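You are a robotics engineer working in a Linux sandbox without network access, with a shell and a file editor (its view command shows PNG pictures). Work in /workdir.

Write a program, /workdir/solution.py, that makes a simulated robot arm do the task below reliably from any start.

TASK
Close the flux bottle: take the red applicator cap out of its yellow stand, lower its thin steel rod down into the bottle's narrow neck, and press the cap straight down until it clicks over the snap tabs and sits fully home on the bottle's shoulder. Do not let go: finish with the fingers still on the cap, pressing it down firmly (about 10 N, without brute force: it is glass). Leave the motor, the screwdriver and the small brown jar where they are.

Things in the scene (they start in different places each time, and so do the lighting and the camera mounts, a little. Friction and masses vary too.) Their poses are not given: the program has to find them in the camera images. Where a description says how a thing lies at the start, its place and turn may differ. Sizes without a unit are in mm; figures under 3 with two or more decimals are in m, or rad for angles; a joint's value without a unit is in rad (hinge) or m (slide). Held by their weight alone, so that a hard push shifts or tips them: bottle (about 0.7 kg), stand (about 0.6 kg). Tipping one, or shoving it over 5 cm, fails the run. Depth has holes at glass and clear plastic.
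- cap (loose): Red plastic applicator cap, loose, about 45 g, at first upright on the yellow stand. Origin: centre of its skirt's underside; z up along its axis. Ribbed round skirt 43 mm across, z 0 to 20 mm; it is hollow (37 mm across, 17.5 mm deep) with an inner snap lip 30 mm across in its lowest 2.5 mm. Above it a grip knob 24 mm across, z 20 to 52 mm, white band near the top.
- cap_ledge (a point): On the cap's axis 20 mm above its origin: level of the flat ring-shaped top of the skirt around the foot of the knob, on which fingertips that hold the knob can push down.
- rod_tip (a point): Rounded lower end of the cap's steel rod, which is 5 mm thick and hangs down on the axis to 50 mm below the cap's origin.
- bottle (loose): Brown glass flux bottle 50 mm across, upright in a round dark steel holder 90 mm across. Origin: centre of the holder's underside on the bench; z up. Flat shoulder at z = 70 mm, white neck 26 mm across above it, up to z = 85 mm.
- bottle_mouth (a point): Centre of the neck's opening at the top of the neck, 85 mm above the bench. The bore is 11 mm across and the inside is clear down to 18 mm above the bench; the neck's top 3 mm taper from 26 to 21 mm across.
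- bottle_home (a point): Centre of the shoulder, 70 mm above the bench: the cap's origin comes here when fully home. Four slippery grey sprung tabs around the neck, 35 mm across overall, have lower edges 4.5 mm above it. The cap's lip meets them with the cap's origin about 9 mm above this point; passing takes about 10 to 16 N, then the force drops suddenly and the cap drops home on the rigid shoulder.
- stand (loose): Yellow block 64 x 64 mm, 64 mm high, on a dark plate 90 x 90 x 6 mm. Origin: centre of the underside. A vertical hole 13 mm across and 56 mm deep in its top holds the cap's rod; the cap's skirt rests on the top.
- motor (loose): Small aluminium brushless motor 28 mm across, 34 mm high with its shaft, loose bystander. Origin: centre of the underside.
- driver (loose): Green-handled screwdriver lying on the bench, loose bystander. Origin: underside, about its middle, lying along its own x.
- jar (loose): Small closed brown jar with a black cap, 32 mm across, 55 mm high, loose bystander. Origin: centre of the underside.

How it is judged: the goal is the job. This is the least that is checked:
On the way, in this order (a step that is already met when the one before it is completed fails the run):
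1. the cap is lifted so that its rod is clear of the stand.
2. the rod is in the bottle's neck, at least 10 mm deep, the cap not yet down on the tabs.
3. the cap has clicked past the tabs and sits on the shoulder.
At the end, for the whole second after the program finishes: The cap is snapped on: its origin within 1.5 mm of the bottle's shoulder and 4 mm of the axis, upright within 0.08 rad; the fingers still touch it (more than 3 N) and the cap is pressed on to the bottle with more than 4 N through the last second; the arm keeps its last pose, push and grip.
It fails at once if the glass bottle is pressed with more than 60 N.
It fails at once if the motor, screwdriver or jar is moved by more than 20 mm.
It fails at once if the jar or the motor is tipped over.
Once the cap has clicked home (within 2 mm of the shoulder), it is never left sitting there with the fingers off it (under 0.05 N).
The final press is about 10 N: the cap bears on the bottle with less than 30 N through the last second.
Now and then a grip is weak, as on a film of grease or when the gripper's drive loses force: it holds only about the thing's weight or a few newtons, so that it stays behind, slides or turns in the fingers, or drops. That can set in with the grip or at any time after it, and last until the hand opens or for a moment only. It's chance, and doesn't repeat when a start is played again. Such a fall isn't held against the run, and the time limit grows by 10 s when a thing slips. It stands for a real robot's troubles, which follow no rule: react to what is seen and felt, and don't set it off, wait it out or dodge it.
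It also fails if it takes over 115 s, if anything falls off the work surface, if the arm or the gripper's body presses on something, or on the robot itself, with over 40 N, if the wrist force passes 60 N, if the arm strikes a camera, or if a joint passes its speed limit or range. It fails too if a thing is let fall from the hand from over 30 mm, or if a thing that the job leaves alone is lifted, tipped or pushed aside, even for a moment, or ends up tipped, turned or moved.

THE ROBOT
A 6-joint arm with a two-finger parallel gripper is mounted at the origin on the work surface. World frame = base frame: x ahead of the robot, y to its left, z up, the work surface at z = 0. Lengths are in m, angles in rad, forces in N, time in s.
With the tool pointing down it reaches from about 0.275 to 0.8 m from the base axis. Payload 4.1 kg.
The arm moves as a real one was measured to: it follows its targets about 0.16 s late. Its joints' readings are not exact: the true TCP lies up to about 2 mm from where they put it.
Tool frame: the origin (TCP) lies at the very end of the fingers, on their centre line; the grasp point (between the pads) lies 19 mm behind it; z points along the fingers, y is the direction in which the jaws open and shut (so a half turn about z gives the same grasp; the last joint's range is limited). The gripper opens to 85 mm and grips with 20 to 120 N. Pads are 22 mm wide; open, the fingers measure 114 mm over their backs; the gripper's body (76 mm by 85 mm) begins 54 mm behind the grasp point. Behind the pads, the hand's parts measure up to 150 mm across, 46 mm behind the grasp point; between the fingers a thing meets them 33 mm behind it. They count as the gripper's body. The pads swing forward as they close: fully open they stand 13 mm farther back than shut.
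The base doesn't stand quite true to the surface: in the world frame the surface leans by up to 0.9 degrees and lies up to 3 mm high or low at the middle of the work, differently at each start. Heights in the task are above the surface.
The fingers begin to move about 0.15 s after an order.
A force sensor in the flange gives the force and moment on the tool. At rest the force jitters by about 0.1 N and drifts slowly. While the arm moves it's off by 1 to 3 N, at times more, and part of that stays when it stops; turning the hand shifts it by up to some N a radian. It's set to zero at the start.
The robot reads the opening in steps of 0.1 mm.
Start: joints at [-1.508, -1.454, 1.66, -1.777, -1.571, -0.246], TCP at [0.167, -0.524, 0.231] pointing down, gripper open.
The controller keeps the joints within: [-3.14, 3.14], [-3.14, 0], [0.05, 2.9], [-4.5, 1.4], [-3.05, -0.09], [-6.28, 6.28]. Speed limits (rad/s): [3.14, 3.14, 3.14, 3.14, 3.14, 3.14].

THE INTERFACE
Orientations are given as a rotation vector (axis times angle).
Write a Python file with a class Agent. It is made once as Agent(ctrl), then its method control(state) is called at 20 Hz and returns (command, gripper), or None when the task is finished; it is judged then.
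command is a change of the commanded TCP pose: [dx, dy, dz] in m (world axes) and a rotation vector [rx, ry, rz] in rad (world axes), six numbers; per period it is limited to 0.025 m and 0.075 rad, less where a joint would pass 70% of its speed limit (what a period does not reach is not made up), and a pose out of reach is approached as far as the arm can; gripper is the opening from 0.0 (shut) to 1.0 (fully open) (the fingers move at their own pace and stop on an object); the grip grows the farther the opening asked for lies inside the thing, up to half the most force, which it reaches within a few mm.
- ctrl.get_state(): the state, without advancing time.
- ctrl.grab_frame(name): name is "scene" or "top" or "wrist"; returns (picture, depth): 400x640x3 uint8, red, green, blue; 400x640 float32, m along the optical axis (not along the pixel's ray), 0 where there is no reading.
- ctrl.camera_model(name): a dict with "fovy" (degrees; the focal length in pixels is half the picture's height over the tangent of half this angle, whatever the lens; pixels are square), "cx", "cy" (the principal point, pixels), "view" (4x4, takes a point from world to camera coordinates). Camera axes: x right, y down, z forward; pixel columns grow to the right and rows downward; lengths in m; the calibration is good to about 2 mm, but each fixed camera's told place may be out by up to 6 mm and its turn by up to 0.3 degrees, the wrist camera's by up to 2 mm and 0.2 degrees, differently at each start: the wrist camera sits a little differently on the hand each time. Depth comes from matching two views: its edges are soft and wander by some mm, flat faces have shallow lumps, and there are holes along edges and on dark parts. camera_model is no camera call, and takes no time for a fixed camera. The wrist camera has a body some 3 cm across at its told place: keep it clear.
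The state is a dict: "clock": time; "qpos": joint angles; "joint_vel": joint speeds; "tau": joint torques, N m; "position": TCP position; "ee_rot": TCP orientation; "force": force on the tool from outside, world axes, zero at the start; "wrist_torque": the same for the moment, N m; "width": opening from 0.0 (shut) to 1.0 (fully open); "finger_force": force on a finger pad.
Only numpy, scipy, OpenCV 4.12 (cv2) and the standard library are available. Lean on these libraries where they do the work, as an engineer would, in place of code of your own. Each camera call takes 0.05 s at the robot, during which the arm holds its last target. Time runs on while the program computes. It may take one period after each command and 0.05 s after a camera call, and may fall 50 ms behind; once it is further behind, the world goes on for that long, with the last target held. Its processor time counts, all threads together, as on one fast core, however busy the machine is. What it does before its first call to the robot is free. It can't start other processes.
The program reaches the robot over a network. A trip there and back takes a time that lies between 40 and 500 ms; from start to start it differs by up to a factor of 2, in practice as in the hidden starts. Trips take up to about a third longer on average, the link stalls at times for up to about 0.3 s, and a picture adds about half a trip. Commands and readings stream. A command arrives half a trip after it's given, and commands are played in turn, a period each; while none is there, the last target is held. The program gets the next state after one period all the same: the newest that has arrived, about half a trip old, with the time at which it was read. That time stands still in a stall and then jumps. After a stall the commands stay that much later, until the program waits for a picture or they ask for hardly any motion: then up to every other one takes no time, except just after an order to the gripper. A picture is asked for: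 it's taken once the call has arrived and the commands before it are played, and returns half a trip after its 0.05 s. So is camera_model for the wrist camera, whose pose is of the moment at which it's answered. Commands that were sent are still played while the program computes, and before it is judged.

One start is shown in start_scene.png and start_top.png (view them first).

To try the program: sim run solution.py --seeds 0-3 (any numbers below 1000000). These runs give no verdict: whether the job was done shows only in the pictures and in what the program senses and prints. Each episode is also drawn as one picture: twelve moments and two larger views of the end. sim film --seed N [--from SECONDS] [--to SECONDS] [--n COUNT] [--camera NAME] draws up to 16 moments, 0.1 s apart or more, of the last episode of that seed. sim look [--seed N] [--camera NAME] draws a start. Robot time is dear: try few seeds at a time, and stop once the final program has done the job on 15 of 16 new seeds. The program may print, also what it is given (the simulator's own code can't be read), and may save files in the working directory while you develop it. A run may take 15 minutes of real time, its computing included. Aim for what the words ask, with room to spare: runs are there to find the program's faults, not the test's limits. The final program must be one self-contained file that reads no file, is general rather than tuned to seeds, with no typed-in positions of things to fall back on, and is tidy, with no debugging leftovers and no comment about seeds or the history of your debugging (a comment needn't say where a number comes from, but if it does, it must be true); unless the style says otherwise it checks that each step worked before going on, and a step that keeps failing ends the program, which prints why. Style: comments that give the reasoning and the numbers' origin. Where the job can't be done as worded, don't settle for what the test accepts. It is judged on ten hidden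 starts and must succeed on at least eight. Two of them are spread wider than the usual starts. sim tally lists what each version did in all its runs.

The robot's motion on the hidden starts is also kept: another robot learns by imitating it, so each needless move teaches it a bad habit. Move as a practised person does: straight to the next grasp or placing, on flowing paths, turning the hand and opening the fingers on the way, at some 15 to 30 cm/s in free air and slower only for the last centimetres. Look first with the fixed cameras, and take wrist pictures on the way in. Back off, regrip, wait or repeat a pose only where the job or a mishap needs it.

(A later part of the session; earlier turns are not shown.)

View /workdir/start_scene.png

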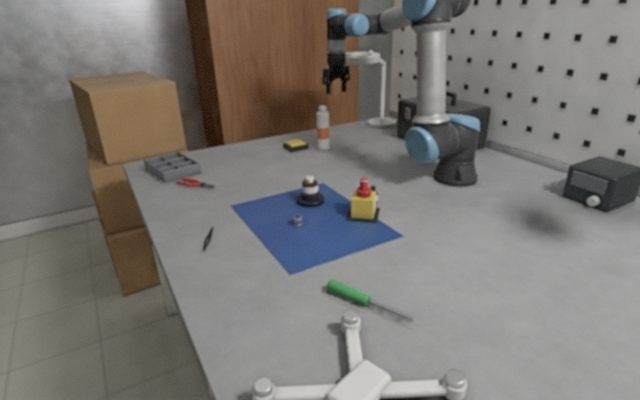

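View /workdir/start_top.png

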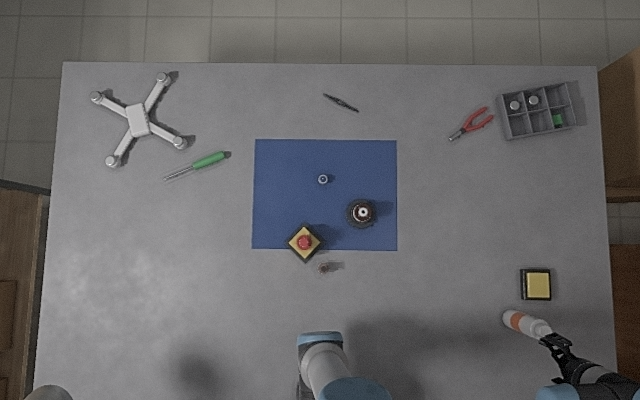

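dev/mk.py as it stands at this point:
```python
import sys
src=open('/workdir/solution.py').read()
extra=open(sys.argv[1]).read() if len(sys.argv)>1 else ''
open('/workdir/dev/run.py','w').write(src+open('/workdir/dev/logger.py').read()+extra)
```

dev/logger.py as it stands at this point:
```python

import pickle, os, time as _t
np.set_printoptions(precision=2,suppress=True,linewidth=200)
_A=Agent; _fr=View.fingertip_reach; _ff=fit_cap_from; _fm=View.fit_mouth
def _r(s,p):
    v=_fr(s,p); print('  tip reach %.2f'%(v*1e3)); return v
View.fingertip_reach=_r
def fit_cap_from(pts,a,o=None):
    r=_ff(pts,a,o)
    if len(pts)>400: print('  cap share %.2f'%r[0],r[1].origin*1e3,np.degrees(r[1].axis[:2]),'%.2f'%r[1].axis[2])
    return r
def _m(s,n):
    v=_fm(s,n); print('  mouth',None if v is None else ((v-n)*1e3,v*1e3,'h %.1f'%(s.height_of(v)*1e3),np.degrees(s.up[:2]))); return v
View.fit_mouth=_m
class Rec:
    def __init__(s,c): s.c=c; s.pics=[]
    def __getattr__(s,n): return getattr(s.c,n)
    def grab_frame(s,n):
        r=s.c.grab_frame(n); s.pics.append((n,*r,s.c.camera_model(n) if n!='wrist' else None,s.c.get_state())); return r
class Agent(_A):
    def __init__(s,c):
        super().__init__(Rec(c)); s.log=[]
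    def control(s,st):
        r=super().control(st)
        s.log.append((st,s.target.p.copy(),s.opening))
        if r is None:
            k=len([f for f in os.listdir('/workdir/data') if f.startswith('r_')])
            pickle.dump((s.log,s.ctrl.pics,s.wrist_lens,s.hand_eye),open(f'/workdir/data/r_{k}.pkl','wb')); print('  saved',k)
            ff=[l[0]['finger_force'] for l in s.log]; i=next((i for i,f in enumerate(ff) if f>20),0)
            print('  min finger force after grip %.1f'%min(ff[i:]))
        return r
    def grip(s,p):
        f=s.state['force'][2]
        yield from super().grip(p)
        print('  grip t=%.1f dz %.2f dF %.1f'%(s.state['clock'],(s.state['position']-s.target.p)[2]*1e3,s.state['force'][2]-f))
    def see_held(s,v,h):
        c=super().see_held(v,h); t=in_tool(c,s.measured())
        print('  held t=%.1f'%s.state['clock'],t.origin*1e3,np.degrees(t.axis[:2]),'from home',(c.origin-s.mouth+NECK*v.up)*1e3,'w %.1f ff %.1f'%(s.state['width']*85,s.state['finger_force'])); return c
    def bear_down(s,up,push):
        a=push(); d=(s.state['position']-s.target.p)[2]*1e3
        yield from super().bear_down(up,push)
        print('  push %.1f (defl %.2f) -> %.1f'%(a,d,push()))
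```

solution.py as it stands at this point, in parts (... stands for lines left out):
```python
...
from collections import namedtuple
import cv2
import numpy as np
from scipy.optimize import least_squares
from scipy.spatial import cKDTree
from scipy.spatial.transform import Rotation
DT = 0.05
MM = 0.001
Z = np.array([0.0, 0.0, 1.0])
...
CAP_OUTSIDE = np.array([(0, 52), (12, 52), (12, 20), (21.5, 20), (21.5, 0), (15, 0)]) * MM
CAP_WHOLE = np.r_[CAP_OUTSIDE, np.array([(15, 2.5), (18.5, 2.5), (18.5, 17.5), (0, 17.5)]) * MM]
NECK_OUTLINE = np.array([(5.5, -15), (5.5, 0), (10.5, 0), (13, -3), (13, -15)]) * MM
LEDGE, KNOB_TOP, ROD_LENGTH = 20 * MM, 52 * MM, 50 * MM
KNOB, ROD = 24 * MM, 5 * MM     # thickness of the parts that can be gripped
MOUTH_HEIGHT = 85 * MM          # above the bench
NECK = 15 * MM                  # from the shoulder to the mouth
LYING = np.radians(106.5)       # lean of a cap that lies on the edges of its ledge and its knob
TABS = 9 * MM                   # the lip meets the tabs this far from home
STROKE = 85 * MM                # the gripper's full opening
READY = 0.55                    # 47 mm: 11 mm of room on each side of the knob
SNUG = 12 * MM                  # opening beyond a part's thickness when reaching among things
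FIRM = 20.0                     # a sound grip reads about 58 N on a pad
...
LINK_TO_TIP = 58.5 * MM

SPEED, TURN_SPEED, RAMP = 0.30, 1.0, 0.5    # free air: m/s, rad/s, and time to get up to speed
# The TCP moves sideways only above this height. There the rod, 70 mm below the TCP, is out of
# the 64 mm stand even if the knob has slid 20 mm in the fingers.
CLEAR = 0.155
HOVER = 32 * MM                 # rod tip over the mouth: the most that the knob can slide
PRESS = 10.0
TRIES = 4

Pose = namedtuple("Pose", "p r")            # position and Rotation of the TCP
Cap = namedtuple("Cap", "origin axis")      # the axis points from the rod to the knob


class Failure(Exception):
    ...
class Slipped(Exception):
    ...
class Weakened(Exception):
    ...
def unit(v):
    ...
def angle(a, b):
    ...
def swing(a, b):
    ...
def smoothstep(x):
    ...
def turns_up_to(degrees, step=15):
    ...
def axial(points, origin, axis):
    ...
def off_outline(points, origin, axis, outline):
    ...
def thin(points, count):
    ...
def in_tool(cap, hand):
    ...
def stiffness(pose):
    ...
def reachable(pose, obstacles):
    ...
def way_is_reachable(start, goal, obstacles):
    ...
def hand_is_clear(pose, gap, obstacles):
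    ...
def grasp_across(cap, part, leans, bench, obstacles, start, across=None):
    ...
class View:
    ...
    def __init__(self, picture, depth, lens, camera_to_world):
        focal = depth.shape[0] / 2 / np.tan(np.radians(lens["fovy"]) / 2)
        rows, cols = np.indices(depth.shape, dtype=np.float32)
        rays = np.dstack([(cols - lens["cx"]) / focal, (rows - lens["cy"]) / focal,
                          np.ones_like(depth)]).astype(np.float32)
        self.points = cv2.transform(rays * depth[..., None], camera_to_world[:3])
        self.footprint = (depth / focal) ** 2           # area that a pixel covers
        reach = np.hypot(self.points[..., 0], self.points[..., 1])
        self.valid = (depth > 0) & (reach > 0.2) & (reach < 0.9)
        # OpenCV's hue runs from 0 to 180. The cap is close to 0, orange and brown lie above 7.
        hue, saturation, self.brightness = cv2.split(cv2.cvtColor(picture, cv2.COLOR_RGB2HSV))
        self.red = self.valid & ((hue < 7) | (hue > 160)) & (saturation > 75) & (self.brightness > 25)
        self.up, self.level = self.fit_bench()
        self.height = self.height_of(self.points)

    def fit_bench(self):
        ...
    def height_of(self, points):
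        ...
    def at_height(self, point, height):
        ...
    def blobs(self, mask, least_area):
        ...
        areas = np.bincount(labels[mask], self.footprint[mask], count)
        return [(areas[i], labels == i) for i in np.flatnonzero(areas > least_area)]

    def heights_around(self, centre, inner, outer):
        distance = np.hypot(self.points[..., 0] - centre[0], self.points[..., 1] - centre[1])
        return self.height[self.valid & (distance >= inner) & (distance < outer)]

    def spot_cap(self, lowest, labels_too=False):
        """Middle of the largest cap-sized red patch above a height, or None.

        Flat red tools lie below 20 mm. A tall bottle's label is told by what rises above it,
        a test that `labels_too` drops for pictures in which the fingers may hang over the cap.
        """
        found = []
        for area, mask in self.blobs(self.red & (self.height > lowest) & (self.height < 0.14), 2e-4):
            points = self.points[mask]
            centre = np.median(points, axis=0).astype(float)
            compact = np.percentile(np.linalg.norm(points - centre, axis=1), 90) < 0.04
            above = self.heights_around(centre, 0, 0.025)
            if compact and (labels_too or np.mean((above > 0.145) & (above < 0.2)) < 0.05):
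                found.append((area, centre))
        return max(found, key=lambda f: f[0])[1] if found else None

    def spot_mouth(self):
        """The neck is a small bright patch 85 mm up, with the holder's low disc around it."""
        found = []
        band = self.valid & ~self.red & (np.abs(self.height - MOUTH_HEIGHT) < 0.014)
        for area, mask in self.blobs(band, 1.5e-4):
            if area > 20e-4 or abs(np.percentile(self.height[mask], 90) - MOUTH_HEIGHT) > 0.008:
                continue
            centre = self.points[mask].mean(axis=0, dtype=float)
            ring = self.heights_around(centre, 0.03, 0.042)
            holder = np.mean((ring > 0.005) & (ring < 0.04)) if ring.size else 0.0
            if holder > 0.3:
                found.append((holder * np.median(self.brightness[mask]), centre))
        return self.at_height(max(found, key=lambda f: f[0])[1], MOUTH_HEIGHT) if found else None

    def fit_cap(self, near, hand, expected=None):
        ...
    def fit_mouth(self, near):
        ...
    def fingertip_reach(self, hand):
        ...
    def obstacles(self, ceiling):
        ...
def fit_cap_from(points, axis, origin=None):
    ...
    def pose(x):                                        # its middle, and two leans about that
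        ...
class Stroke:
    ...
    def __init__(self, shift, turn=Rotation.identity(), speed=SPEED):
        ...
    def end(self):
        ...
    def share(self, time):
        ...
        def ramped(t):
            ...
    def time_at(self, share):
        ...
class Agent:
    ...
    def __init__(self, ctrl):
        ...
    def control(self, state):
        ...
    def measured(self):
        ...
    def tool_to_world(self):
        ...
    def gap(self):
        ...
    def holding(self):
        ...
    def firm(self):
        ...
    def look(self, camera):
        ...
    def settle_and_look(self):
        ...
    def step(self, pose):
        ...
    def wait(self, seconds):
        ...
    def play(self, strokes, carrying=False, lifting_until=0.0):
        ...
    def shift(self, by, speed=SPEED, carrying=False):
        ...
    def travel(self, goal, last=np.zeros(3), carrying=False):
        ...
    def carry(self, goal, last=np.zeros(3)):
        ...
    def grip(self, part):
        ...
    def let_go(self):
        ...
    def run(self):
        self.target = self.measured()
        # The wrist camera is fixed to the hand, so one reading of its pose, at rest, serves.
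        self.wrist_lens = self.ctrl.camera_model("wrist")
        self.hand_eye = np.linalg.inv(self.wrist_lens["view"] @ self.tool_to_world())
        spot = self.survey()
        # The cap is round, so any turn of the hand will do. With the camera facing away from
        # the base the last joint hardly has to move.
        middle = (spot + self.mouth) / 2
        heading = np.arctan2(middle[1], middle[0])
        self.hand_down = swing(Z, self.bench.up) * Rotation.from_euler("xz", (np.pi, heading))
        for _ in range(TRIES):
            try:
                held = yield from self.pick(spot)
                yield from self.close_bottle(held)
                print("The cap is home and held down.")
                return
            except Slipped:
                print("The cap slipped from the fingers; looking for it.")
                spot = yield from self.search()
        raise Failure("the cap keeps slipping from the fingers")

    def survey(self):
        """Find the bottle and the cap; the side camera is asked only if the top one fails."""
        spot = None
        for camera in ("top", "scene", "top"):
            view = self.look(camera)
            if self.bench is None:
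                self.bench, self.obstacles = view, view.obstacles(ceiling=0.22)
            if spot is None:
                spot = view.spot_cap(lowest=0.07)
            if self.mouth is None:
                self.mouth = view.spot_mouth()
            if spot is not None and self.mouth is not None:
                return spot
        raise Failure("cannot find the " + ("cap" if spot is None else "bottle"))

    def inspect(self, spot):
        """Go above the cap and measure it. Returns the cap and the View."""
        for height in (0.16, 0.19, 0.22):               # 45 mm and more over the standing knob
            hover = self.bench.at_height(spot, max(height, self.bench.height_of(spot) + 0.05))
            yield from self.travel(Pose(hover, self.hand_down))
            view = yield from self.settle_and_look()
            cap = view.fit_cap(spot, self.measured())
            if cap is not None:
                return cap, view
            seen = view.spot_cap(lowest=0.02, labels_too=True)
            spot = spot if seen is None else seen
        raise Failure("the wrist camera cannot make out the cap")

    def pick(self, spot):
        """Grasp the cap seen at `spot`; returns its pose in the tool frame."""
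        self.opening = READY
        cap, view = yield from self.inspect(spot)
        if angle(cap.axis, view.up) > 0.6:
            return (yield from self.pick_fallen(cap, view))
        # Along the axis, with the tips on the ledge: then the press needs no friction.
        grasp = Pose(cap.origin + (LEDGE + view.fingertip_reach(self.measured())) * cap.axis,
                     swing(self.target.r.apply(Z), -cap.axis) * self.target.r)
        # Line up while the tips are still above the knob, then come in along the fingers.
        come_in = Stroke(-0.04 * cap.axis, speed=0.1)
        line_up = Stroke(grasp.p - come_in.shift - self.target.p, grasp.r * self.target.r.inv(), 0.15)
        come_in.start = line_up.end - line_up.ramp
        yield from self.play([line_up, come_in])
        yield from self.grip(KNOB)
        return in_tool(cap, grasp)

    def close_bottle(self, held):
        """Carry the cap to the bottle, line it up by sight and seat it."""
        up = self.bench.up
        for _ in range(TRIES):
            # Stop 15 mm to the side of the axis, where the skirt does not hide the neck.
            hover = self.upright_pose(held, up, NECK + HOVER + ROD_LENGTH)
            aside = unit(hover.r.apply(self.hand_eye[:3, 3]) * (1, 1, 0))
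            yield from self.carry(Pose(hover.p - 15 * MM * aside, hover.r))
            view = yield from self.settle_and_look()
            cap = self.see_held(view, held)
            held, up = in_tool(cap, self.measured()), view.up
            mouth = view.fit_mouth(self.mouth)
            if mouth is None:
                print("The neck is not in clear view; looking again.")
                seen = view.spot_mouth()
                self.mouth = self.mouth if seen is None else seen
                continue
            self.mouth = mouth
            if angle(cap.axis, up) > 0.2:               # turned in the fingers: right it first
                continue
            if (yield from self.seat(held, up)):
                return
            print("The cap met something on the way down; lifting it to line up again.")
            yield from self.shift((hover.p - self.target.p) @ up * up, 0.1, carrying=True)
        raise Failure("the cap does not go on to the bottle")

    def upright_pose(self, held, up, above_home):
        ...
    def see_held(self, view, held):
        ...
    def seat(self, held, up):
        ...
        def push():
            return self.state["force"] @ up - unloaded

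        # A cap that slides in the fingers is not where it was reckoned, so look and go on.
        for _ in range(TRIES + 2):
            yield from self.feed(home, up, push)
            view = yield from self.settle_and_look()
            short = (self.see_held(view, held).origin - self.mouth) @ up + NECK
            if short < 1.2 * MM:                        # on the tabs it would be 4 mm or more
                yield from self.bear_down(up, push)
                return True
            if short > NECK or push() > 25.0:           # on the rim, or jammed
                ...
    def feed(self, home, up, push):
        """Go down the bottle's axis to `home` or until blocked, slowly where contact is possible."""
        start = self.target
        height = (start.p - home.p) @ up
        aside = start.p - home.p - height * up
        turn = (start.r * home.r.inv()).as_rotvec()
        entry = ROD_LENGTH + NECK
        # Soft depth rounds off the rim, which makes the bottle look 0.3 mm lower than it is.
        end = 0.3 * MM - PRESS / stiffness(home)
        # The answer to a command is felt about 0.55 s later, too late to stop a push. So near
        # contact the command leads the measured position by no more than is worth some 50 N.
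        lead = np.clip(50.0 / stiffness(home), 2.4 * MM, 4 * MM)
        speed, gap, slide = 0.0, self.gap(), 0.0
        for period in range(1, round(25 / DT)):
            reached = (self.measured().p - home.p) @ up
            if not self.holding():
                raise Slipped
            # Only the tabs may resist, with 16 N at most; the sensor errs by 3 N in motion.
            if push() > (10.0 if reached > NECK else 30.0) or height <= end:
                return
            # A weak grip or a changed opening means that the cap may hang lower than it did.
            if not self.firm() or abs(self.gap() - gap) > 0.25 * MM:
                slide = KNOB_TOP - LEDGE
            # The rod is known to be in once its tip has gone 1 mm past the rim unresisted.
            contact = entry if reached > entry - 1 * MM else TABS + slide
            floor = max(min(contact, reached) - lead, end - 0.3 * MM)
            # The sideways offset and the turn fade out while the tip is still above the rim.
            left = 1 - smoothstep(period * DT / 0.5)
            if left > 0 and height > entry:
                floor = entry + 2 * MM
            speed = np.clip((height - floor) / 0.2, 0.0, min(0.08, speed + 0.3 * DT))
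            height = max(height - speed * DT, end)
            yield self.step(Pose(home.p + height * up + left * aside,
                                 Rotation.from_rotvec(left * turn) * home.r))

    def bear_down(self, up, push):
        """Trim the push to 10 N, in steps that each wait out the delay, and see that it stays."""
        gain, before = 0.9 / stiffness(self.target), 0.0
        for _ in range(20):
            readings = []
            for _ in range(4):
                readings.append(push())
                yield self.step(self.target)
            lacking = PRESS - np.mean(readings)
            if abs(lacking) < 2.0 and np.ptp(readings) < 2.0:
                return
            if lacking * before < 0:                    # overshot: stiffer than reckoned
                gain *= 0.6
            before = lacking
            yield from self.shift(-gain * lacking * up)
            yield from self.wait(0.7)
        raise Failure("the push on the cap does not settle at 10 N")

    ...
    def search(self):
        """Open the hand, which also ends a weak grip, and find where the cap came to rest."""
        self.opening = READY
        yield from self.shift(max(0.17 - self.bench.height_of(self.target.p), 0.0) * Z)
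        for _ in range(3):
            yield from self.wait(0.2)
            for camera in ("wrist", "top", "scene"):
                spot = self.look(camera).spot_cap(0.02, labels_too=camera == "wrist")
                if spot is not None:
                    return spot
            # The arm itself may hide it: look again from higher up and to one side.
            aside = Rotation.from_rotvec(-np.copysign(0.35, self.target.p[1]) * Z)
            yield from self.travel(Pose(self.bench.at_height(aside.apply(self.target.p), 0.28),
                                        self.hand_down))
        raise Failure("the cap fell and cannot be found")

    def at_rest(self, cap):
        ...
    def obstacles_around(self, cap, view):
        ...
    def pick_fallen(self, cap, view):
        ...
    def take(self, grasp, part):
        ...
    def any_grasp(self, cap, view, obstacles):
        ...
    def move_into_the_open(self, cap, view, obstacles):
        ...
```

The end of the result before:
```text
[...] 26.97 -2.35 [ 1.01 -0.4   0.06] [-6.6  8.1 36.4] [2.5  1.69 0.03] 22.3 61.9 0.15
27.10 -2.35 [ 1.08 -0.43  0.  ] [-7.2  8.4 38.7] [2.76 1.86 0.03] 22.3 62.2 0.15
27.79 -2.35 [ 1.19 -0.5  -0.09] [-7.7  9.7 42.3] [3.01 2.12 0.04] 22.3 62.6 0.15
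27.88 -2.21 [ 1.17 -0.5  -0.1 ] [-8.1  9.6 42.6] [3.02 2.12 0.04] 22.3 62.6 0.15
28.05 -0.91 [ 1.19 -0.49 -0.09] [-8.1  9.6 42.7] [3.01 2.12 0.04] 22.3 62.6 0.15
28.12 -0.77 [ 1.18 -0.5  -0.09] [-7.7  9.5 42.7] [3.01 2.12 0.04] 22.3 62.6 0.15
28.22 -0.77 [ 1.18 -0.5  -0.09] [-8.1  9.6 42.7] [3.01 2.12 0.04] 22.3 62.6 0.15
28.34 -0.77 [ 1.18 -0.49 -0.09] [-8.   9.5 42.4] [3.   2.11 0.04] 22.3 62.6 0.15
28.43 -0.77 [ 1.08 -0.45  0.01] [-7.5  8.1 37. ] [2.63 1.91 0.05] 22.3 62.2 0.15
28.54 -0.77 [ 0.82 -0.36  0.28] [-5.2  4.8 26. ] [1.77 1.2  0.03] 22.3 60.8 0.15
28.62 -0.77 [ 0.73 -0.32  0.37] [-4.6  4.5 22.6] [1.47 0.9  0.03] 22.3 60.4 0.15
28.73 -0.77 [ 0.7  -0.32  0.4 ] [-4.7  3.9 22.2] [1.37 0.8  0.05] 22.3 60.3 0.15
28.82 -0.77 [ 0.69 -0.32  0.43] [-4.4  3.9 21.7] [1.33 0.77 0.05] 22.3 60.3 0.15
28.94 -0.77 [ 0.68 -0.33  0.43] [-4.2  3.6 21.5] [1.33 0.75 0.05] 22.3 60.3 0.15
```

```bash
cd /workdir; python3 - <<'E'
s=open('solution.py').read()
def rep(a,b):
    global s
    assert s.count(a)==1,a
    s=s.replace(a,b)
a=s.index("    def spot_cap(");b=s.index("    def spot_mouth(")
s=s[:a]+'''    def spot_cap(self, lowest):
        """Middle of the largest cap-sized, truly red patch above a height, or None."""
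        found = []
        for area, mask in self.blobs(self.red & (self.height > lowest) & (self.height < 0.14), 2e-4):
            points = self.points[mask]
            centre = np.median(points, axis=0).astype(float)
            compact = np.percentile(np.linalg.norm(points - centre, axis=1), 90) < 0.04
            if compact and np.median(self.hue[mask]) < 5:
                found.append((area, centre))
        return max(found, key=lambda f: f[0])[1] if found else None

'''+s[b:]
rep('''        # OpenCV's hue runs from 0 to 180. The cap is close to 0, orange and brown lie above 7.
        hue, saturation, self.brightness = cv2.split(cv2.cvtColor(picture, cv2.COLOR_RGB2HSV))
        self.red = self.valid & ((hue < 7) | (hue > 160)) & (saturation > 75) & (self.brightness > 25)
''','''        # Hue in OpenCV's units of 2 degrees, either side of red. Most of the cap reads 0 to 2,
        # an orange label 7 to 10; where the cap mirrors the blue mat it turns purple.
        hue, saturation, self.brightness = cv2.split(cv2.cvtColor(picture, cv2.COLOR_RGB2HSV))
        self.hue = (hue.astype(np.int16) + 90) % 180 - 90
        self.red = (self.valid & (self.hue > -20) & (self.hue < 7)
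                    & (saturation > 75) & (self.brightness > 25))
''')
rep("view.spot_cap(lowest=0.02, labels_too=True)","view.spot_cap(FLAT)")
rep('''.spot_cap(0.02, labels_too=camera == "wrist")''',".spot_cap(FLAT)")
rep("view.spot_cap(lowest=0.07)","view.spot_cap(lowest=0.07)       # on its stand")
rep("PRESS = 10.0\n","FLAT = 0.02                     # red hand tools stay below this, a lying cap rises to 46 mm\nPRESS = 10.0\n")
rep('''            short = (self.see_held(view, held).origin - self.mouth) @ up + NECK
            if short < 1.2 * MM:                        # on the tabs it would be 4 mm or more
                yield from self.bear_down(up, push)
                return True
''','''            cap = self.see_held(view, held)
            short = (cap.origin - self.mouth) @ up + NECK
            if short < 2.5 * MM:                        # past the click, which comes at 4 mm
                yield from self.finish(cap, held, up, push)
                return True
''')
rep('''            # A weak grip or a changed opening means that the cap may hang lower than it did.
            if not self.firm() or abs(self.gap() - gap) > 0.25 * MM:
                slide = KNOB_TOP - LEDGE
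''','''            # With a faint grip or a changed opening the cap may hang lower than it did.
            if self.state["finger_force"] < 5.0 or abs(self.gap() - gap) > 0.25 * MM:
                slide = KNOB_TOP - LEDGE
            # The click can snatch the cap down a weak grip, which brings the shoulder early.
            if reached < 6 * MM and not self.firm():
                lead = min(lead, 30.0 / stiffness(home))
''')
rep('''    def bear_down(''','''    def finish(self, cap, held, up, push):
        """Press the clicked cap flat on the shoulder, and report what is seen and felt."""
        for _ in range(TRIES):
            force = yield from self.bear_down(up, push)
            short, lean = (cap.origin - self.mouth) @ up + NECK, angle(cap.axis, up)
            if short < 1 * MM and lean < 0.03:          # the fits are good to 0.4 mm and 0.01 rad
                print(f"The cap is home ({short / MM:.1f} mm from the shoulder, leaning {lean:.3f} rad)"
                      f" and held down with {force:.1f} N.")
                return
            cap = self.see_held((yield from self.settle_and_look()), held)
            if angle(cap.axis, up) > 0.03:              # turned in the fingers, it sits on an edge
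                turn = swing(cap.axis, up)
                about_cap = turn.apply(self.target.p - cap.origin) - (self.target.p - cap.origin)
                yield from self.play([Stroke(about_cap, turn, speed=0.005)])
                cap = self.see_held((yield from self.settle_and_look()), held)
        raise Failure("the cap has clicked but does not sit flat")

    def bear_down(''')
rep('''                print("The cap is home and held down.")
''','')
rep('''< 2.0:
                return
''','''< 2.0:
                return PRESS - lacking
''')
rep('''                gain *= 0.6
''','''                gain *= 0.6
            elif before:                                # softer, or sliding down to the ledge
                gain = min(1.4 * gain, 2.0 / stiffness(self.target))
''')
open('solution.py','w').write(s)
s=open('dev/logger.py').read()
s=s.replace("        yield from super().bear_down(up,push)\n","        f=yield from super().bear_down(up,push)\n").replace("%(a,d,push()))","%(a,d,push())); return f")
open('dev/logger.py','w').write(s)
E
cat > dev/tilt.py <<'E'

_B=Agent
class Agent(_B):
    """Test only: seat the cap 3 degrees askew."""
    def upright_pose(s,held,up,h):
        if h==0: held=Cap(held.origin,Rotation.from_rotvec([0,.05,0]).apply(held.axis)); 
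        p=super().upright_pose(held,up,h)
        return Pose(p.p+p.r.apply([-.0012,0,0]),p.r) if h==0 else p
E
cat > dev/stay.py <<'E'

_B=Agent
class Agent(_B):
    """Test only: let the cap go as the rod enters the neck."""
    n=0
    def feed(s,home,up,push):
        for c,g in super().feed(home,up,push):
            if (s.target.p-home.p)@up<.0635 and s.n<6: s.n+=1; g=.32
            yield c,g
E
python3 dev/mk.py dev/tilt.py; sim run dev/run.py --seeds 18-18; python3 dev/mk.py dev/stay.py; sim run dev/run.py --seeds 19-19
```

```text
seed 18: ran (21.34 s, 0.11 s of it while the program computed)
  peaks (forces smoothed over 0.04 s; joint_speed as a share of its limit): {'wrist_N': 13.4, 'joint_speed': 0.19}
  printed:
      cap share 0.98 [ 518.04 -193.17   65.24] [-0.61  0.05] 1.00
      tip reach -1.23
      grip t=6.2 dz 0.64 dF 7.4
      cap share 0.97 [537.42 282.27 166.75] [-0.75 -0.33] 1.00
      held t=9.8 [-0.17  0.16 19.12] [-0.03 -0.  ] from home [-15.26  -6.39  96.58] w 22.4 ff 58.7
      mouth (array([-1.73, -2.79,  3.08]), array([550.74, 285.92,  88.26]), 'h 84.3', array([-0.82,  0.17]))
      cap share 0.98 [550.32 285.98  73.8 ] [1.69 0.2 ] 1.00
      held t=14.8 [ 0.01  0.11 19.07] [-0.29  0.19] from home [-0.62  0.11  0.54] w 22.3 ff 62.7
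      push 13.0 (defl 1.03) -> 10.7
      cap share 0.98 [550.3  285.99  73.83] [1.73 0.38] 1.00
      held t=17.0 [ 0.02  0.12 19.08] [-0.25  0.01] from home [-0.64  0.12  0.57] w 22.3 ff 62.3
      cap share 0.98 [550.22 285.78  73.2 ] [-0.72  0.28] 1.00
      held t=18.4 [ 0.06  0.25 19.12] [-0.2  -0.08] from home [-0.73 -0.09 -0.06] w 22.3 ff 60.9
      push 2.9 (defl 0.27) -> 8.3
    The cap is home (-0.0 mm from the shoulder, leaning 0.003 rad) and held down with 8.3 N.
      saved 22
      min finger force after grip 58.4
seed 18 drawn, picture: /workdir/pics/film_27_18.png
1 run
seed 19: ran (25.13 s, 0.25 s of it while the program computed)
  peaks (forces smoothed over 0.04 s; joint_speed as a share of its limit): {'wrist_N': 11.99, 'joint_speed': 0.2}
  printed:
      cap share 0.98 [ 545.48 -129.81   61.51] [-0.66 -0.22] 1.00
      tip reach 0.24
      grip t=5.7 dz 0.60 dF 8.1
      cap share 0.97 [405.92 289.66 164.65] [-0.25 -0.31] 1.00
      held t=8.9 [-0.96 -1.18 20.49] [ 0.31 -0.17] from home [-15.46  -6.72  96.7 ] w 22.4 ff 58.8
      mouth (array([-3.28, -4.2 ,  2.31]), array([417.91, 292.13,  85.26]), 'h 84.4', array([-0.75, -0.19]))
    The cap slipped from the fingers; looking for it.
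      cap share 0.95 [419.5  292.5   78.38] [8.11 6.16] 0.98
      tip reach 0.20
      grip t=14.8 dz 0.14 dF 1.5
      cap share 0.98 [403.   285.49 166.77] [-0.53 -0.22] 1.00
      held t=17.2 [-0.58 -1.06 20.64] [ 0.05 -0.31] from home [-15.1   -6.69  96.51] w 22.3 ff 58.7
      mouth (array([-2.65, -2.5 , -0.13]), array([415.26, 289.64,  85.13]), 'h 84.3', array([-0.74, -0.21]))
      cap share 0.98 [415.4  289.65  70.11] [-0.73 -0.19] 1.00
      held t=22.2 [-0.71 -0.98 20.64] [ 0.08 -0.33] from home [-0.05 -0.03 -0.02] w 22.3 ff 60.6
      push 6.2 (defl 0.27) -> 8.7
    The cap is home (-0.0 mm from the shoulder, leaning 0.000 rad) and held down with 8.8 N.
      saved 23
      min finger force after grip 0.0
seed 19 drawn, picture: /workdir/pics/film_28_19.png
1 run
```

```bash
cd /workdir; python3 - <<'E'
s=open('solution.py').read()
def rep(a,b):
    global s
    assert s.count(a)==1,a
    s=s.replace(a,b)
rep('''        yield from self.grip(KNOB)
        return in_tool(cap, grasp)
''','''        yield from self.grip(KNOB)
        if angle(cap.axis, view.up) > 0.08:             # askew in a hole: lifting it plumb would bind
            yield from self.shift(ROD_LENGTH * cap.axis, 0.1, carrying=True)
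        return in_tool(cap, grasp)
''')
open('solution.py','w').write(s)
E
awk 'length>105{print FILENAME": "FNR}' solution.py; sed -n '/^class Agent/,$p' solution.py
```

```text
solution.py: 899
class Agent:
    """The job is written as generators that yield one command per period."""

    def __init__(self, ctrl):
        self.ctrl = ctrl
        self.job = self.run()
        self.state = None
        self.target = None          # the commanded Pose
        self.opening = 1.0
        self.part = KNOB            # thickness of what the fingers close on
        self.wrist_lens = self.hand_eye = None
        self.hand_down = None       # the hand's Rotation for looking at the bench
        self.bench = None           # the first top View
        self.obstacles = None
        self.mouth = None

    def control(self, state):
        self.state = state
        try:
            return next(self.job, None)
        except Failure as failure:
            print("Stopped:", failure)
            return None

    # ---- senses

    def measured(self):
        return Pose(np.array(self.state["position"]), Rotation.from_rotvec(self.state["ee_rot"]))

    def tool_to_world(self):
        hand, matrix = self.measured(), np.eye(4)
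        matrix[:3, :3], matrix[:3, 3] = hand.r.as_matrix(), hand.p
        return matrix

    def gap(self):
        return self.state["width"] * STROKE

    def holding(self):
        """The soft pads read up to 3 mm less than the thickness of what they hold."""
        return self.gap() > max(self.part - 6 * MM, 0.5 * MM)

    def firm(self):
        return self.state["finger_force"] > FIRM

    def look(self, camera):
        picture, depth = self.ctrl.grab_frame(camera)
        self.state = self.ctrl.get_state()
        if camera == "wrist":
            return View(picture, depth, self.wrist_lens, self.tool_to_world() @ self.hand_eye)
        lens = self.ctrl.camera_model(camera)
        return View(picture, depth, lens, np.linalg.inv(lens["view"]))

    def settle_and_look(self):
        """The arm trails its target by 0.16 s; after that the picture and the pose agree."""
        yield from self.wait(0.2)
        view = self.look("wrist")
        if np.abs(self.state["joint_vel"]).max() > 0.01:    # at rest they read under 0.004 rad/s
            view = self.look("wrist")
        # Motion that the controller had to cut short is not made up: go on from where it got.
        if np.linalg.norm(self.measured().p - self.target.p) > 6 * MM:
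            self.target = self.measured()
        return view

    # ---- moves

    def step(self, pose):
        command = np.r_[pose.p - self.target.p, (pose.r * self.target.r.inv()).as_rotvec()]
        self.target = pose
        return command, self.opening

    def wait(self, seconds):
        for _ in range(round(seconds / DT)):
            yield self.step(self.target)

    def play(self, strokes, carrying=False, lifting_until=0.0):
        """Run strokes, but brake if a carried cap is gone or the grip weakens while lifting it."""
        start, time, rate, mishap = self.target, 0.0, 1.0, None
        while time < max(s.end for s in strokes) and rate > 0:
            if carrying and not self.holding():
                mishap = Slipped
            elif carrying and time < lifting_until and not self.firm():
                mishap = Weakened
            if mishap:
                rate = max(0.0, rate - DT / 0.25)
            time += rate * DT
            p, r = start
            for stroke in strokes:
                share = stroke.share(time)
                p, r = p + share * stroke.shift, Rotation.from_rotvec(share * stroke.turn) * r
            yield self.step(Pose(p, r))
        if mishap:
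            raise mishap

    def shift(self, by, speed=SPEED, carrying=False):
        yield from self.play([Stroke(by, speed=speed)], carrying)

    def travel(self, goal, last=np.zeros(3), carrying=False):
        """One arc to a goal: up into the clear, across while turning, down, and in by `last`."""
        start, end = self.target, goal.p - last
        clear = self.bench.at_height(start.p, CLEAR)[2]
        top = max(start.p[2], end[2], clear)
        rise = Stroke((top - start.p[2]) * Z, speed=0.16)
        across = Stroke((end - start.p) * (1, 1, 0), goal.r * start.r.inv())
        drop = Stroke((end[2] - top) * Z, speed=0.13)
        come_in = Stroke(last, speed=0.05)
        # A stroke has hardly moved in its first 0.1 s, so it may begin that much early.
        if start.p[2] < clear:
            across.start = max(0.0, rise.time_at((clear - start.p[2]) / rise.shift[2]) - 0.1)
        if self.bench.height_of(end) > CLEAR:
            # Coming down only late in the way also keeps clear of tall things near the start.
            drop.start = max(across.time_at(0.6), across.end + 0.1 - drop.duration)
        else:
            drop.start = across.end - 0.2
        come_in.start = drop.end - drop.ramp
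        strokes = [across] + [s for s in (rise, drop, come_in) if s.shift.any()]
        yield from self.play(strokes, carrying, lifting_until=across.start - 0.1)

    def carry(self, goal, last=np.zeros(3)):
        """Travel with the cap. If the grip fades on lifting, set it back and grip afresh.

        Later in the way there is nowhere to set it down, and the bottle's neck is the best
        place to make for: there the fingertips push on the ledge however weak the grip.
        """
        rest = self.target
        for _ in range(TRIES):
            try:
                return (yield from self.travel(goal, last, carrying=True))
            except Weakened:
                yield from self.wait(0.6)               # until the readings tell of this pose
            if not self.holding():
                raise Slipped
            if not self.firm():
                print("The grip faded; setting the cap back to take it again.")
                # The cap may have stayed behind and the force may return. Asking for a light
                # touch only lets the fingers slide down it in any case.
                self.opening = (self.part - 0.3 * MM) / STROKE
                yield from self.shift(rest.p - self.target.p, 0.05)
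                yield from self.let_go()
                yield from self.grip(self.part)
        raise Failure("the grip keeps fading")

    def grip(self, part):
        """Close on a part. A grip that feels weak is taken afresh while the cap still rests."""
        self.part = part
        for _ in range(TRIES):
            self.opening = max(part - 11 * MM, 0.0) / STROKE    # well inside it: the full force
            touching = 0
            for _ in range(round(3.0 / DT)):
                yield self.step(self.target)
                touching += self.gap() < part + 2 * MM
                if not self.holding():
                    raise Slipped
                if touching >= 2 and self.firm():
                    return
                if touching >= 10:
                    break
            print("The grip is weak; taking it again.")
            yield from self.let_go()
        raise Failure("the fingers do not get a firm grip")

    def let_go(self):
        self.opening = (self.part + SNUG) / STROKE
        for _ in range(round(3.0 / DT)):
            yield self.step(self.target)
            if self.gap() > self.part + SNUG / 2:
                return
        raise Failure("the fingers do not open")

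    # ---- the job

    def run(self):
        self.target = self.measured()
        # The wrist camera is fixed to the hand, so one reading of its pose, at rest, serves.
        self.wrist_lens = self.ctrl.camera_model("wrist")
        self.hand_eye = np.linalg.inv(self.wrist_lens["view"] @ self.tool_to_world())
        spot = self.survey()
        # The cap is round, so any turn of the hand will do. With the camera facing away from
        # the base the last joint hardly has to move.
        middle = (spot + self.mouth) / 2
        heading = np.arctan2(middle[1], middle[0])
        self.hand_down = swing(Z, self.bench.up) * Rotation.from_euler("xz", (np.pi, heading))
        for _ in range(TRIES):
            try:
                held = yield from self.pick(spot)
                yield from self.close_bottle(held)
                return
            except Slipped:
                print("The cap slipped from the fingers; looking for it.")
                spot = yield from self.search()
        raise Failure("the cap keeps slipping from the fingers")

    def survey(self):
        """Find the bottle and the cap; the side camera is asked only if the top one fails."""
        spot = None
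        for camera in ("top", "scene", "top"):
            view = self.look(camera)
            if self.bench is None:
                self.bench, self.obstacles = view, view.obstacles(ceiling=0.22)
            if spot is None:
                spot = view.spot_cap(lowest=0.07)       # on its stand
            if self.mouth is None:
                self.mouth = view.spot_mouth()
            if spot is not None and self.mouth is not None:
                return spot
        raise Failure("cannot find the " + ("cap" if spot is None else "bottle"))

    def inspect(self, spot):
        """Go above the cap and measure it. Returns the cap and the View."""
        for height in (0.16, 0.19, 0.22):               # 45 mm and more over the standing knob
            hover = self.bench.at_height(spot, max(height, self.bench.height_of(spot) + 0.05))
            yield from self.travel(Pose(hover, self.hand_down))
            view = yield from self.settle_and_look()
            cap = view.fit_cap(spot, self.measured())
            if cap is not None:
                return cap, view
            seen = view.spot_cap(FLAT)
            spot = spot if seen is None else seen
        raise Failure("the wrist camera cannot make out the cap")

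    def pick(self, spot):
        """Grasp the cap seen at `spot`; returns its pose in the tool frame."""
        self.opening = READY
        cap, view = yield from self.inspect(spot)
        if angle(cap.axis, view.up) > 0.6:
            return (yield from self.pick_fallen(cap, view))
        # Along the axis, with the tips on the ledge: then the press needs no friction.
        grasp = Pose(cap.origin + (LEDGE + view.fingertip_reach(self.measured())) * cap.axis,
                     swing(self.target.r.apply(Z), -cap.axis) * self.target.r)
        # Line up while the tips are still above the knob, then come in along the fingers.
        come_in = Stroke(-0.04 * cap.axis, speed=0.1)
        line_up = Stroke(grasp.p - come_in.shift - self.target.p, grasp.r * self.target.r.inv(), 0.15)
        come_in.start = line_up.end - line_up.ramp
        yield from self.play([line_up, come_in])
        yield from self.grip(KNOB)
        if angle(cap.axis, view.up) > 0.08:             # askew in a hole: lifting it plumb would bind
            yield from self.shift(ROD_LENGTH * cap.axis, 0.1, carrying=True)
        return in_tool(cap, grasp)

    def close_bottle(self, held):
        """Carry the cap to the bottle, line it up by sight and seat it."""
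        up = self.bench.up
        for _ in range(TRIES):
            # Stop 15 mm to the side of the axis, where the skirt does not hide the neck.
            hover = self.upright_pose(held, up, NECK + HOVER + ROD_LENGTH)
            aside = unit(hover.r.apply(self.hand_eye[:3, 3]) * (1, 1, 0))
            yield from self.carry(Pose(hover.p - 15 * MM * aside, hover.r))
            view = yield from self.settle_and_look()
            cap = self.see_held(view, held)
            held, up = in_tool(cap, self.measured()), view.up
            mouth = view.fit_mouth(self.mouth)
            if mouth is None:
                print("The neck is not in clear view; looking again.")
                seen = view.spot_mouth()
                self.mouth = self.mouth if seen is None else seen
                continue
            self.mouth = mouth
            if angle(cap.axis, up) > 0.2:               # turned in the fingers: right it first
                continue
            if (yield from self.seat(held, up)):
                return
            print("The cap met something on the way down; lifting it to line up again.")
            yield from self.shift((hover.p - self.target.p) @ up * up, 0.1, carrying=True)
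        raise Failure("the cap does not go on to the bottle")

    def upright_pose(self, held, up, above_home):
        """The hand's pose that stands the held cap on the bottle's axis, with the least turning."""
        shoulder = self.mouth - NECK * up
        upright = swing(self.target.r.apply(held.axis), up) * self.target.r
        others = self.obstacles[np.linalg.norm((self.obstacles - shoulder)[:, :2], axis=1) > 0.04]
        for spin in turns_up_to(180):
            r = Rotation.from_rotvec(spin * up) * upright
            home = Pose(shoulder - r.apply(held.origin), r)
            pose = Pose(home.p + above_home * up, r)
            # A hand that points down fits anywhere; one that leans needs room.
            if angle(held.axis, -Z) < 0.2 or above_home == 0 or (
                    reachable(home, others) and hand_is_clear(home, KNOB, others)
                    and way_is_reachable(self.target, pose, others)):
                return pose
        raise Failure("the arm cannot hold the cap upright over the bottle")

    def see_held(self, view, held):
        """The held cap's pose in the world; it may have slid or turned in the fingers."""
        for _ in range(TRIES):
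            if not self.holding():
                raise Slipped
            hand = self.measured()
            cap = view.fit_cap(hand.p, hand,
                               Cap(hand.p + hand.r.apply(held.origin), hand.r.apply(held.axis)))
            if cap is not None:
                return cap
            view = self.look("wrist")
        raise Failure("the wrist camera cannot make out the held cap")

    def seat(self, held, up):
        """Feed the cap home and press; returns False if it is blocked on the way."""
        home = self.upright_pose(held, up, 0)
        unloaded = self.state["force"] @ up             # the sensor's offset, read at rest

        def push():
            return self.state["force"] @ up - unloaded

        # A cap that slides in the fingers is not where it was reckoned, so look and go on.
        for _ in range(TRIES + 2):
            yield from self.feed(home, up, push)
            view = yield from self.settle_and_look()
            cap = self.see_held(view, held)
            short = (cap.origin - self.mouth) @ up + NECK
            if short < 2.5 * MM:                        # past the click, which comes at 4 mm
                yield from self.finish(cap, held, up, push)
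                return True
            if short > NECK or push() > 25.0:           # on the rim, or jammed
                return False
            home = Pose(home.p + ((self.measured().p - home.p) @ up - short) * up, home.r)
        raise Failure("the cap does not click home")

    def feed(self, home, up, push):
        """Go down the bottle's axis to `home` or until blocked, slowly where contact is possible."""
        start = self.target
        height = (start.p - home.p) @ up
        aside = start.p - home.p - height * up
        turn = (start.r * home.r.inv()).as_rotvec()
        entry = ROD_LENGTH + NECK
        # Soft depth rounds off the rim, which makes the bottle look 0.3 mm lower than it is.
        end = 0.3 * MM - PRESS / stiffness(home)
        # The answer to a command is felt about 0.55 s later, too late to stop a push. So near
        # contact the command leads the measured position by no more than is worth some 50 N.
        lead = np.clip(50.0 / stiffness(home), 2.4 * MM, 4 * MM)
        speed, gap, slide = 0.0, self.gap(), 0.0
        for period in range(1, round(25 / DT)):
            reached = (self.measured().p - home.p) @ up
            if not self.holding():
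                raise Slipped
            # Only the tabs may resist, with 16 N at most; the sensor errs by 3 N in motion.
            if push() > (10.0 if reached > NECK else 30.0) or height <= end:
                return
            # With a faint grip or a changed opening the cap may hang lower than it did.
            if self.state["finger_force"] < 5.0 or abs(self.gap() - gap) > 0.25 * MM:
                slide = KNOB_TOP - LEDGE
            # The click can snatch the cap down a weak grip, which brings the shoulder early.
            if reached < 6 * MM and not self.firm():
                lead = min(lead, 30.0 / stiffness(home))
            # The rod is known to be in once its tip has gone 1 mm past the rim unresisted.
            contact = entry if reached > entry - 1 * MM else TABS + slide
            floor = max(min(contact, reached) - lead, end - 0.3 * MM)
            # The sideways offset and the turn fade out while the tip is still above the rim.
            left = 1 - smoothstep(period * DT / 0.5)
            if left > 0 and height > entry:
                floor = entry + 2 * MM
            speed = np.clip((height - floor) / 0.2, 0.0, min(0.08, speed + 0.3 * DT))
            height = max(height - speed * DT, end)
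            yield self.step(Pose(home.p + height * up + left * aside,
                                 Rotation.from_rotvec(left * turn) * home.r))

    def finish(self, cap, held, up, push):
        """Press the clicked cap flat on the shoulder, and report what is seen and felt."""
        for _ in range(TRIES):
            force = yield from self.bear_down(up, push)
            short, lean = (cap.origin - self.mouth) @ up + NECK, angle(cap.axis, up)
            if short < 1 * MM and lean < 0.03:          # the fits are good to 0.4 mm and 0.01 rad
                print(f"The cap is home ({short / MM:.1f} mm from the shoulder, leaning {lean:.3f} rad)"
                      f" and held down with {force:.1f} N.")
                return
            cap = self.see_held((yield from self.settle_and_look()), held)
            if angle(cap.axis, up) > 0.03:              # turned in the fingers, it sits on an edge
                turn = swing(cap.axis, up)
                about_cap = turn.apply(self.target.p - cap.origin) - (self.target.p - cap.origin)
                yield from self.play([Stroke(about_cap, turn, speed=0.005)])
                cap = self.see_held((yield from self.settle_and_look()), held)
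        raise Failure("the cap has clicked but does not sit flat")

    def bear_down(self, up, push):
        """Trim the push to 10 N, in steps that each wait out the delay, and see that it stays."""
        gain, before = 0.9 / stiffness(self.target), 0.0
        for _ in range(20):
            readings = []
            for _ in range(4):
                readings.append(push())
                yield self.step(self.target)
            lacking = PRESS - np.mean(readings)
            if abs(lacking) < 2.0 and np.ptp(readings) < 2.0:
                return PRESS - lacking
            if lacking * before < 0:                    # overshot: stiffer than reckoned
                gain *= 0.6
            elif before:                                # softer, or sliding down to the ledge
                gain = min(1.4 * gain, 2.0 / stiffness(self.target))
            before = lacking
            yield from self.shift(-gain * lacking * up)
            yield from self.wait(0.7)
        raise Failure("the push on the cap does not settle at 10 N")

    # ---- after a slip

    def search(self):
        """Open the hand, which also ends a weak grip, and find where the cap came to rest."""
        self.opening = READY
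        yield from self.shift(max(0.17 - self.bench.height_of(self.target.p), 0.0) * Z)
        for _ in range(3):
            yield from self.wait(0.2)
            for camera in ("wrist", "top", "scene"):
                spot = self.look(camera).spot_cap(FLAT)
                if spot is not None:
                    return spot
            # The arm itself may hide it: look again from higher up and to one side.
            aside = Rotation.from_rotvec(-np.copysign(0.35, self.target.p[1]) * Z)
            yield from self.travel(Pose(self.bench.at_height(aside.apply(self.target.p), 0.28),
                                        self.hand_down))
        raise Failure("the cap fell and cannot be found")

    def at_rest(self, cap):
        """A fallen cap may roll for a while: look until two pictures agree on its pose."""
        for _ in range(15):
            view = self.look("wrist")
            now = view.fit_cap(cap.origin, self.measured(), cap)
            if now is None:
                raise Slipped
            if np.linalg.norm(now.origin - cap.origin) < 1.5 * MM:
                return now, view
            cap = now
        raise Failure("the fallen cap does not come to rest")

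    def obstacles_around(self, cap, view):
        """What the cameras saw on the bench, less the cap, plus the glass that depth misses."""
        points = np.r_[self.obstacles, view.obstacles(ceiling=0.13)]
        radius, height = axial(points, *cap)
        # Soft depth smears the thin rod some 10 mm towards the bench.
        on_cap = (((radius < 25 * MM) & (height > -4 * MM) & (height < LEDGE + 4 * MM))
                  | ((radius < 16 * MM) & (height > 0) & (height < KNOB_TOP + 4 * MM))
                  | ((radius < 13 * MM) & (np.abs(height) < ROD_LENGTH + 4 * MM)))
        around, down = np.meshgrid(np.linspace(0, 2 * np.pi, 72), np.linspace(15, 55, 14) * MM)
        glass = np.dstack([25 * MM * np.cos(around), 25 * MM * np.sin(around), -down])
        return np.r_[points[~on_cap], self.mouth + glass.reshape(-1, 3)]

    def pick_fallen(self, cap, view):
        """Grasp a lying cap's knob with a leaning hand; returns the cap in the tool frame.

        The cap lies with its knob 17 degrees down. A hand that leans 40 degrees or more now
        has to lean less than 70 degrees the other way to hold the cap upright on the bottle.
        """
        for _ in range(3):
            cap, view = self.at_rest(cap)
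            obstacles = self.obstacles_around(cap, view)
            if angle(cap.axis, view.up) < LYING + 0.15:
                grasp = grasp_across(cap, KNOB, (55, 47, 40), view, obstacles, self.target)
                if grasp is not None:
                    yield from self.take(grasp, KNOB)
                    return in_tool(cap, grasp)
            print("The knob is hard to get at; laying the cap in a free place.")
            spot = yield from self.move_into_the_open(cap, view, obstacles)
            cap, view = yield from self.inspect(spot)
        raise Failure("there is no room to grasp the fallen cap's knob")

    def take(self, grasp, part):
        self.opening = (part + SNUG) / STROKE
        yield from self.travel(grasp, last=0.025 * grasp.r.apply(Z))
        yield from self.grip(part)

    def any_grasp(self, cap, view, obstacles):
        """Any grasp from which the cap can be laid down, as (grasp, part, rotation that lays it)."""
        lean = angle(cap.axis, view.up)
        if lean > 2.8:      # on its knob: take the rod at a slant, from any side, and tip it over
            sideways = self.target.r.apply((0, 1, 0))
            ways = [(ROD, (55, 45), Rotation.from_rotvec(turn * view.up).apply(sideways))
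                    for turn in turns_up_to(180, 30)]
        else:
            across = unit(np.cross(view.up, cap.axis))
            ways = [(part, (15, 0, 30, -15, -30), across) for part in (KNOB, ROD)]
        for part, leans, across in ways:
            grasp = grasp_across(cap, part, leans, view, obstacles, self.target, across)
            if grasp is None:
                continue
            # Half a turn about the fingers is the same grasp, and may spare the last joint.
            other = Pose(grasp.p, grasp.r * Rotation.from_rotvec(np.pi * Z))
            if ((grasp.r * self.target.r.inv()).magnitude() > 2.0
                    and hand_is_clear(other, part + SNUG, obstacles)):
                grasp = other
            return grasp, part, swing(cap.axis, Rotation.from_rotvec(LYING * across).apply(view.up))
        raise Failure("the fallen cap lies where the hand cannot get at it")

    def move_into_the_open(self, cap, view, obstacles):
        """Lay the cap where the leaning grasp has room; returns the place."""
        grasp, part, lay = self.any_grasp(cap, view, obstacles)
        grid = cap.origin[:2] + np.mgrid[-0.24:0.25:0.03, -0.24:0.25:0.03].reshape(2, -1).T
        grid = grid[np.abs(np.linalg.norm(grid, axis=1) - 0.58) < 0.09]  # a leaning hand's reach
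        free = cKDTree(obstacles[:, :2]).query(grid, k=[8])[0][:, 0]    # 8th: past stray points
        merit = np.minimum(free, 0.12) - 0.15 * np.linalg.norm(grid - cap.origin[:2], axis=1)
        for place in grid[np.argsort(-merit)[:40:3]]:
            # Lying, the cap's origin is 26 mm up; it is let go 1.5 mm above that.
            origin = view.at_height(np.r_[place, 0.0], 27.5 * MM)
            for spin in turns_up_to(90, 30):
                turn = Rotation.from_rotvec(spin * view.up) * lay
                laid = Pose(origin + turn.apply(grasp.p - cap.origin), turn * grasp.r)
                axis = turn.apply(cap.axis)
                # The next grasp must have room even if the cap rolls a little to either side.
                rolled = [Cap(origin + side * np.cross(view.up, axis), axis) for side in (-0.02, 0.02)]
                if (hand_is_clear(laid, part + SNUG, obstacles) and reachable(laid, obstacles)
                        and all(grasp_across(c, KNOB, (55,), view, obstacles, Pose(origin, self.hand_down))
                                for c in rolled)):
                    yield from self.take(grasp, part)
                    yield from self.carry(laid, last=-0.01 * Z)
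                    yield from self.let_go()
                    yield from self.shift(-0.025 * laid.r.apply(Z))
                    self.opening = READY
                    return origin
        raise Failure("there is no free place to lay the cap")
```

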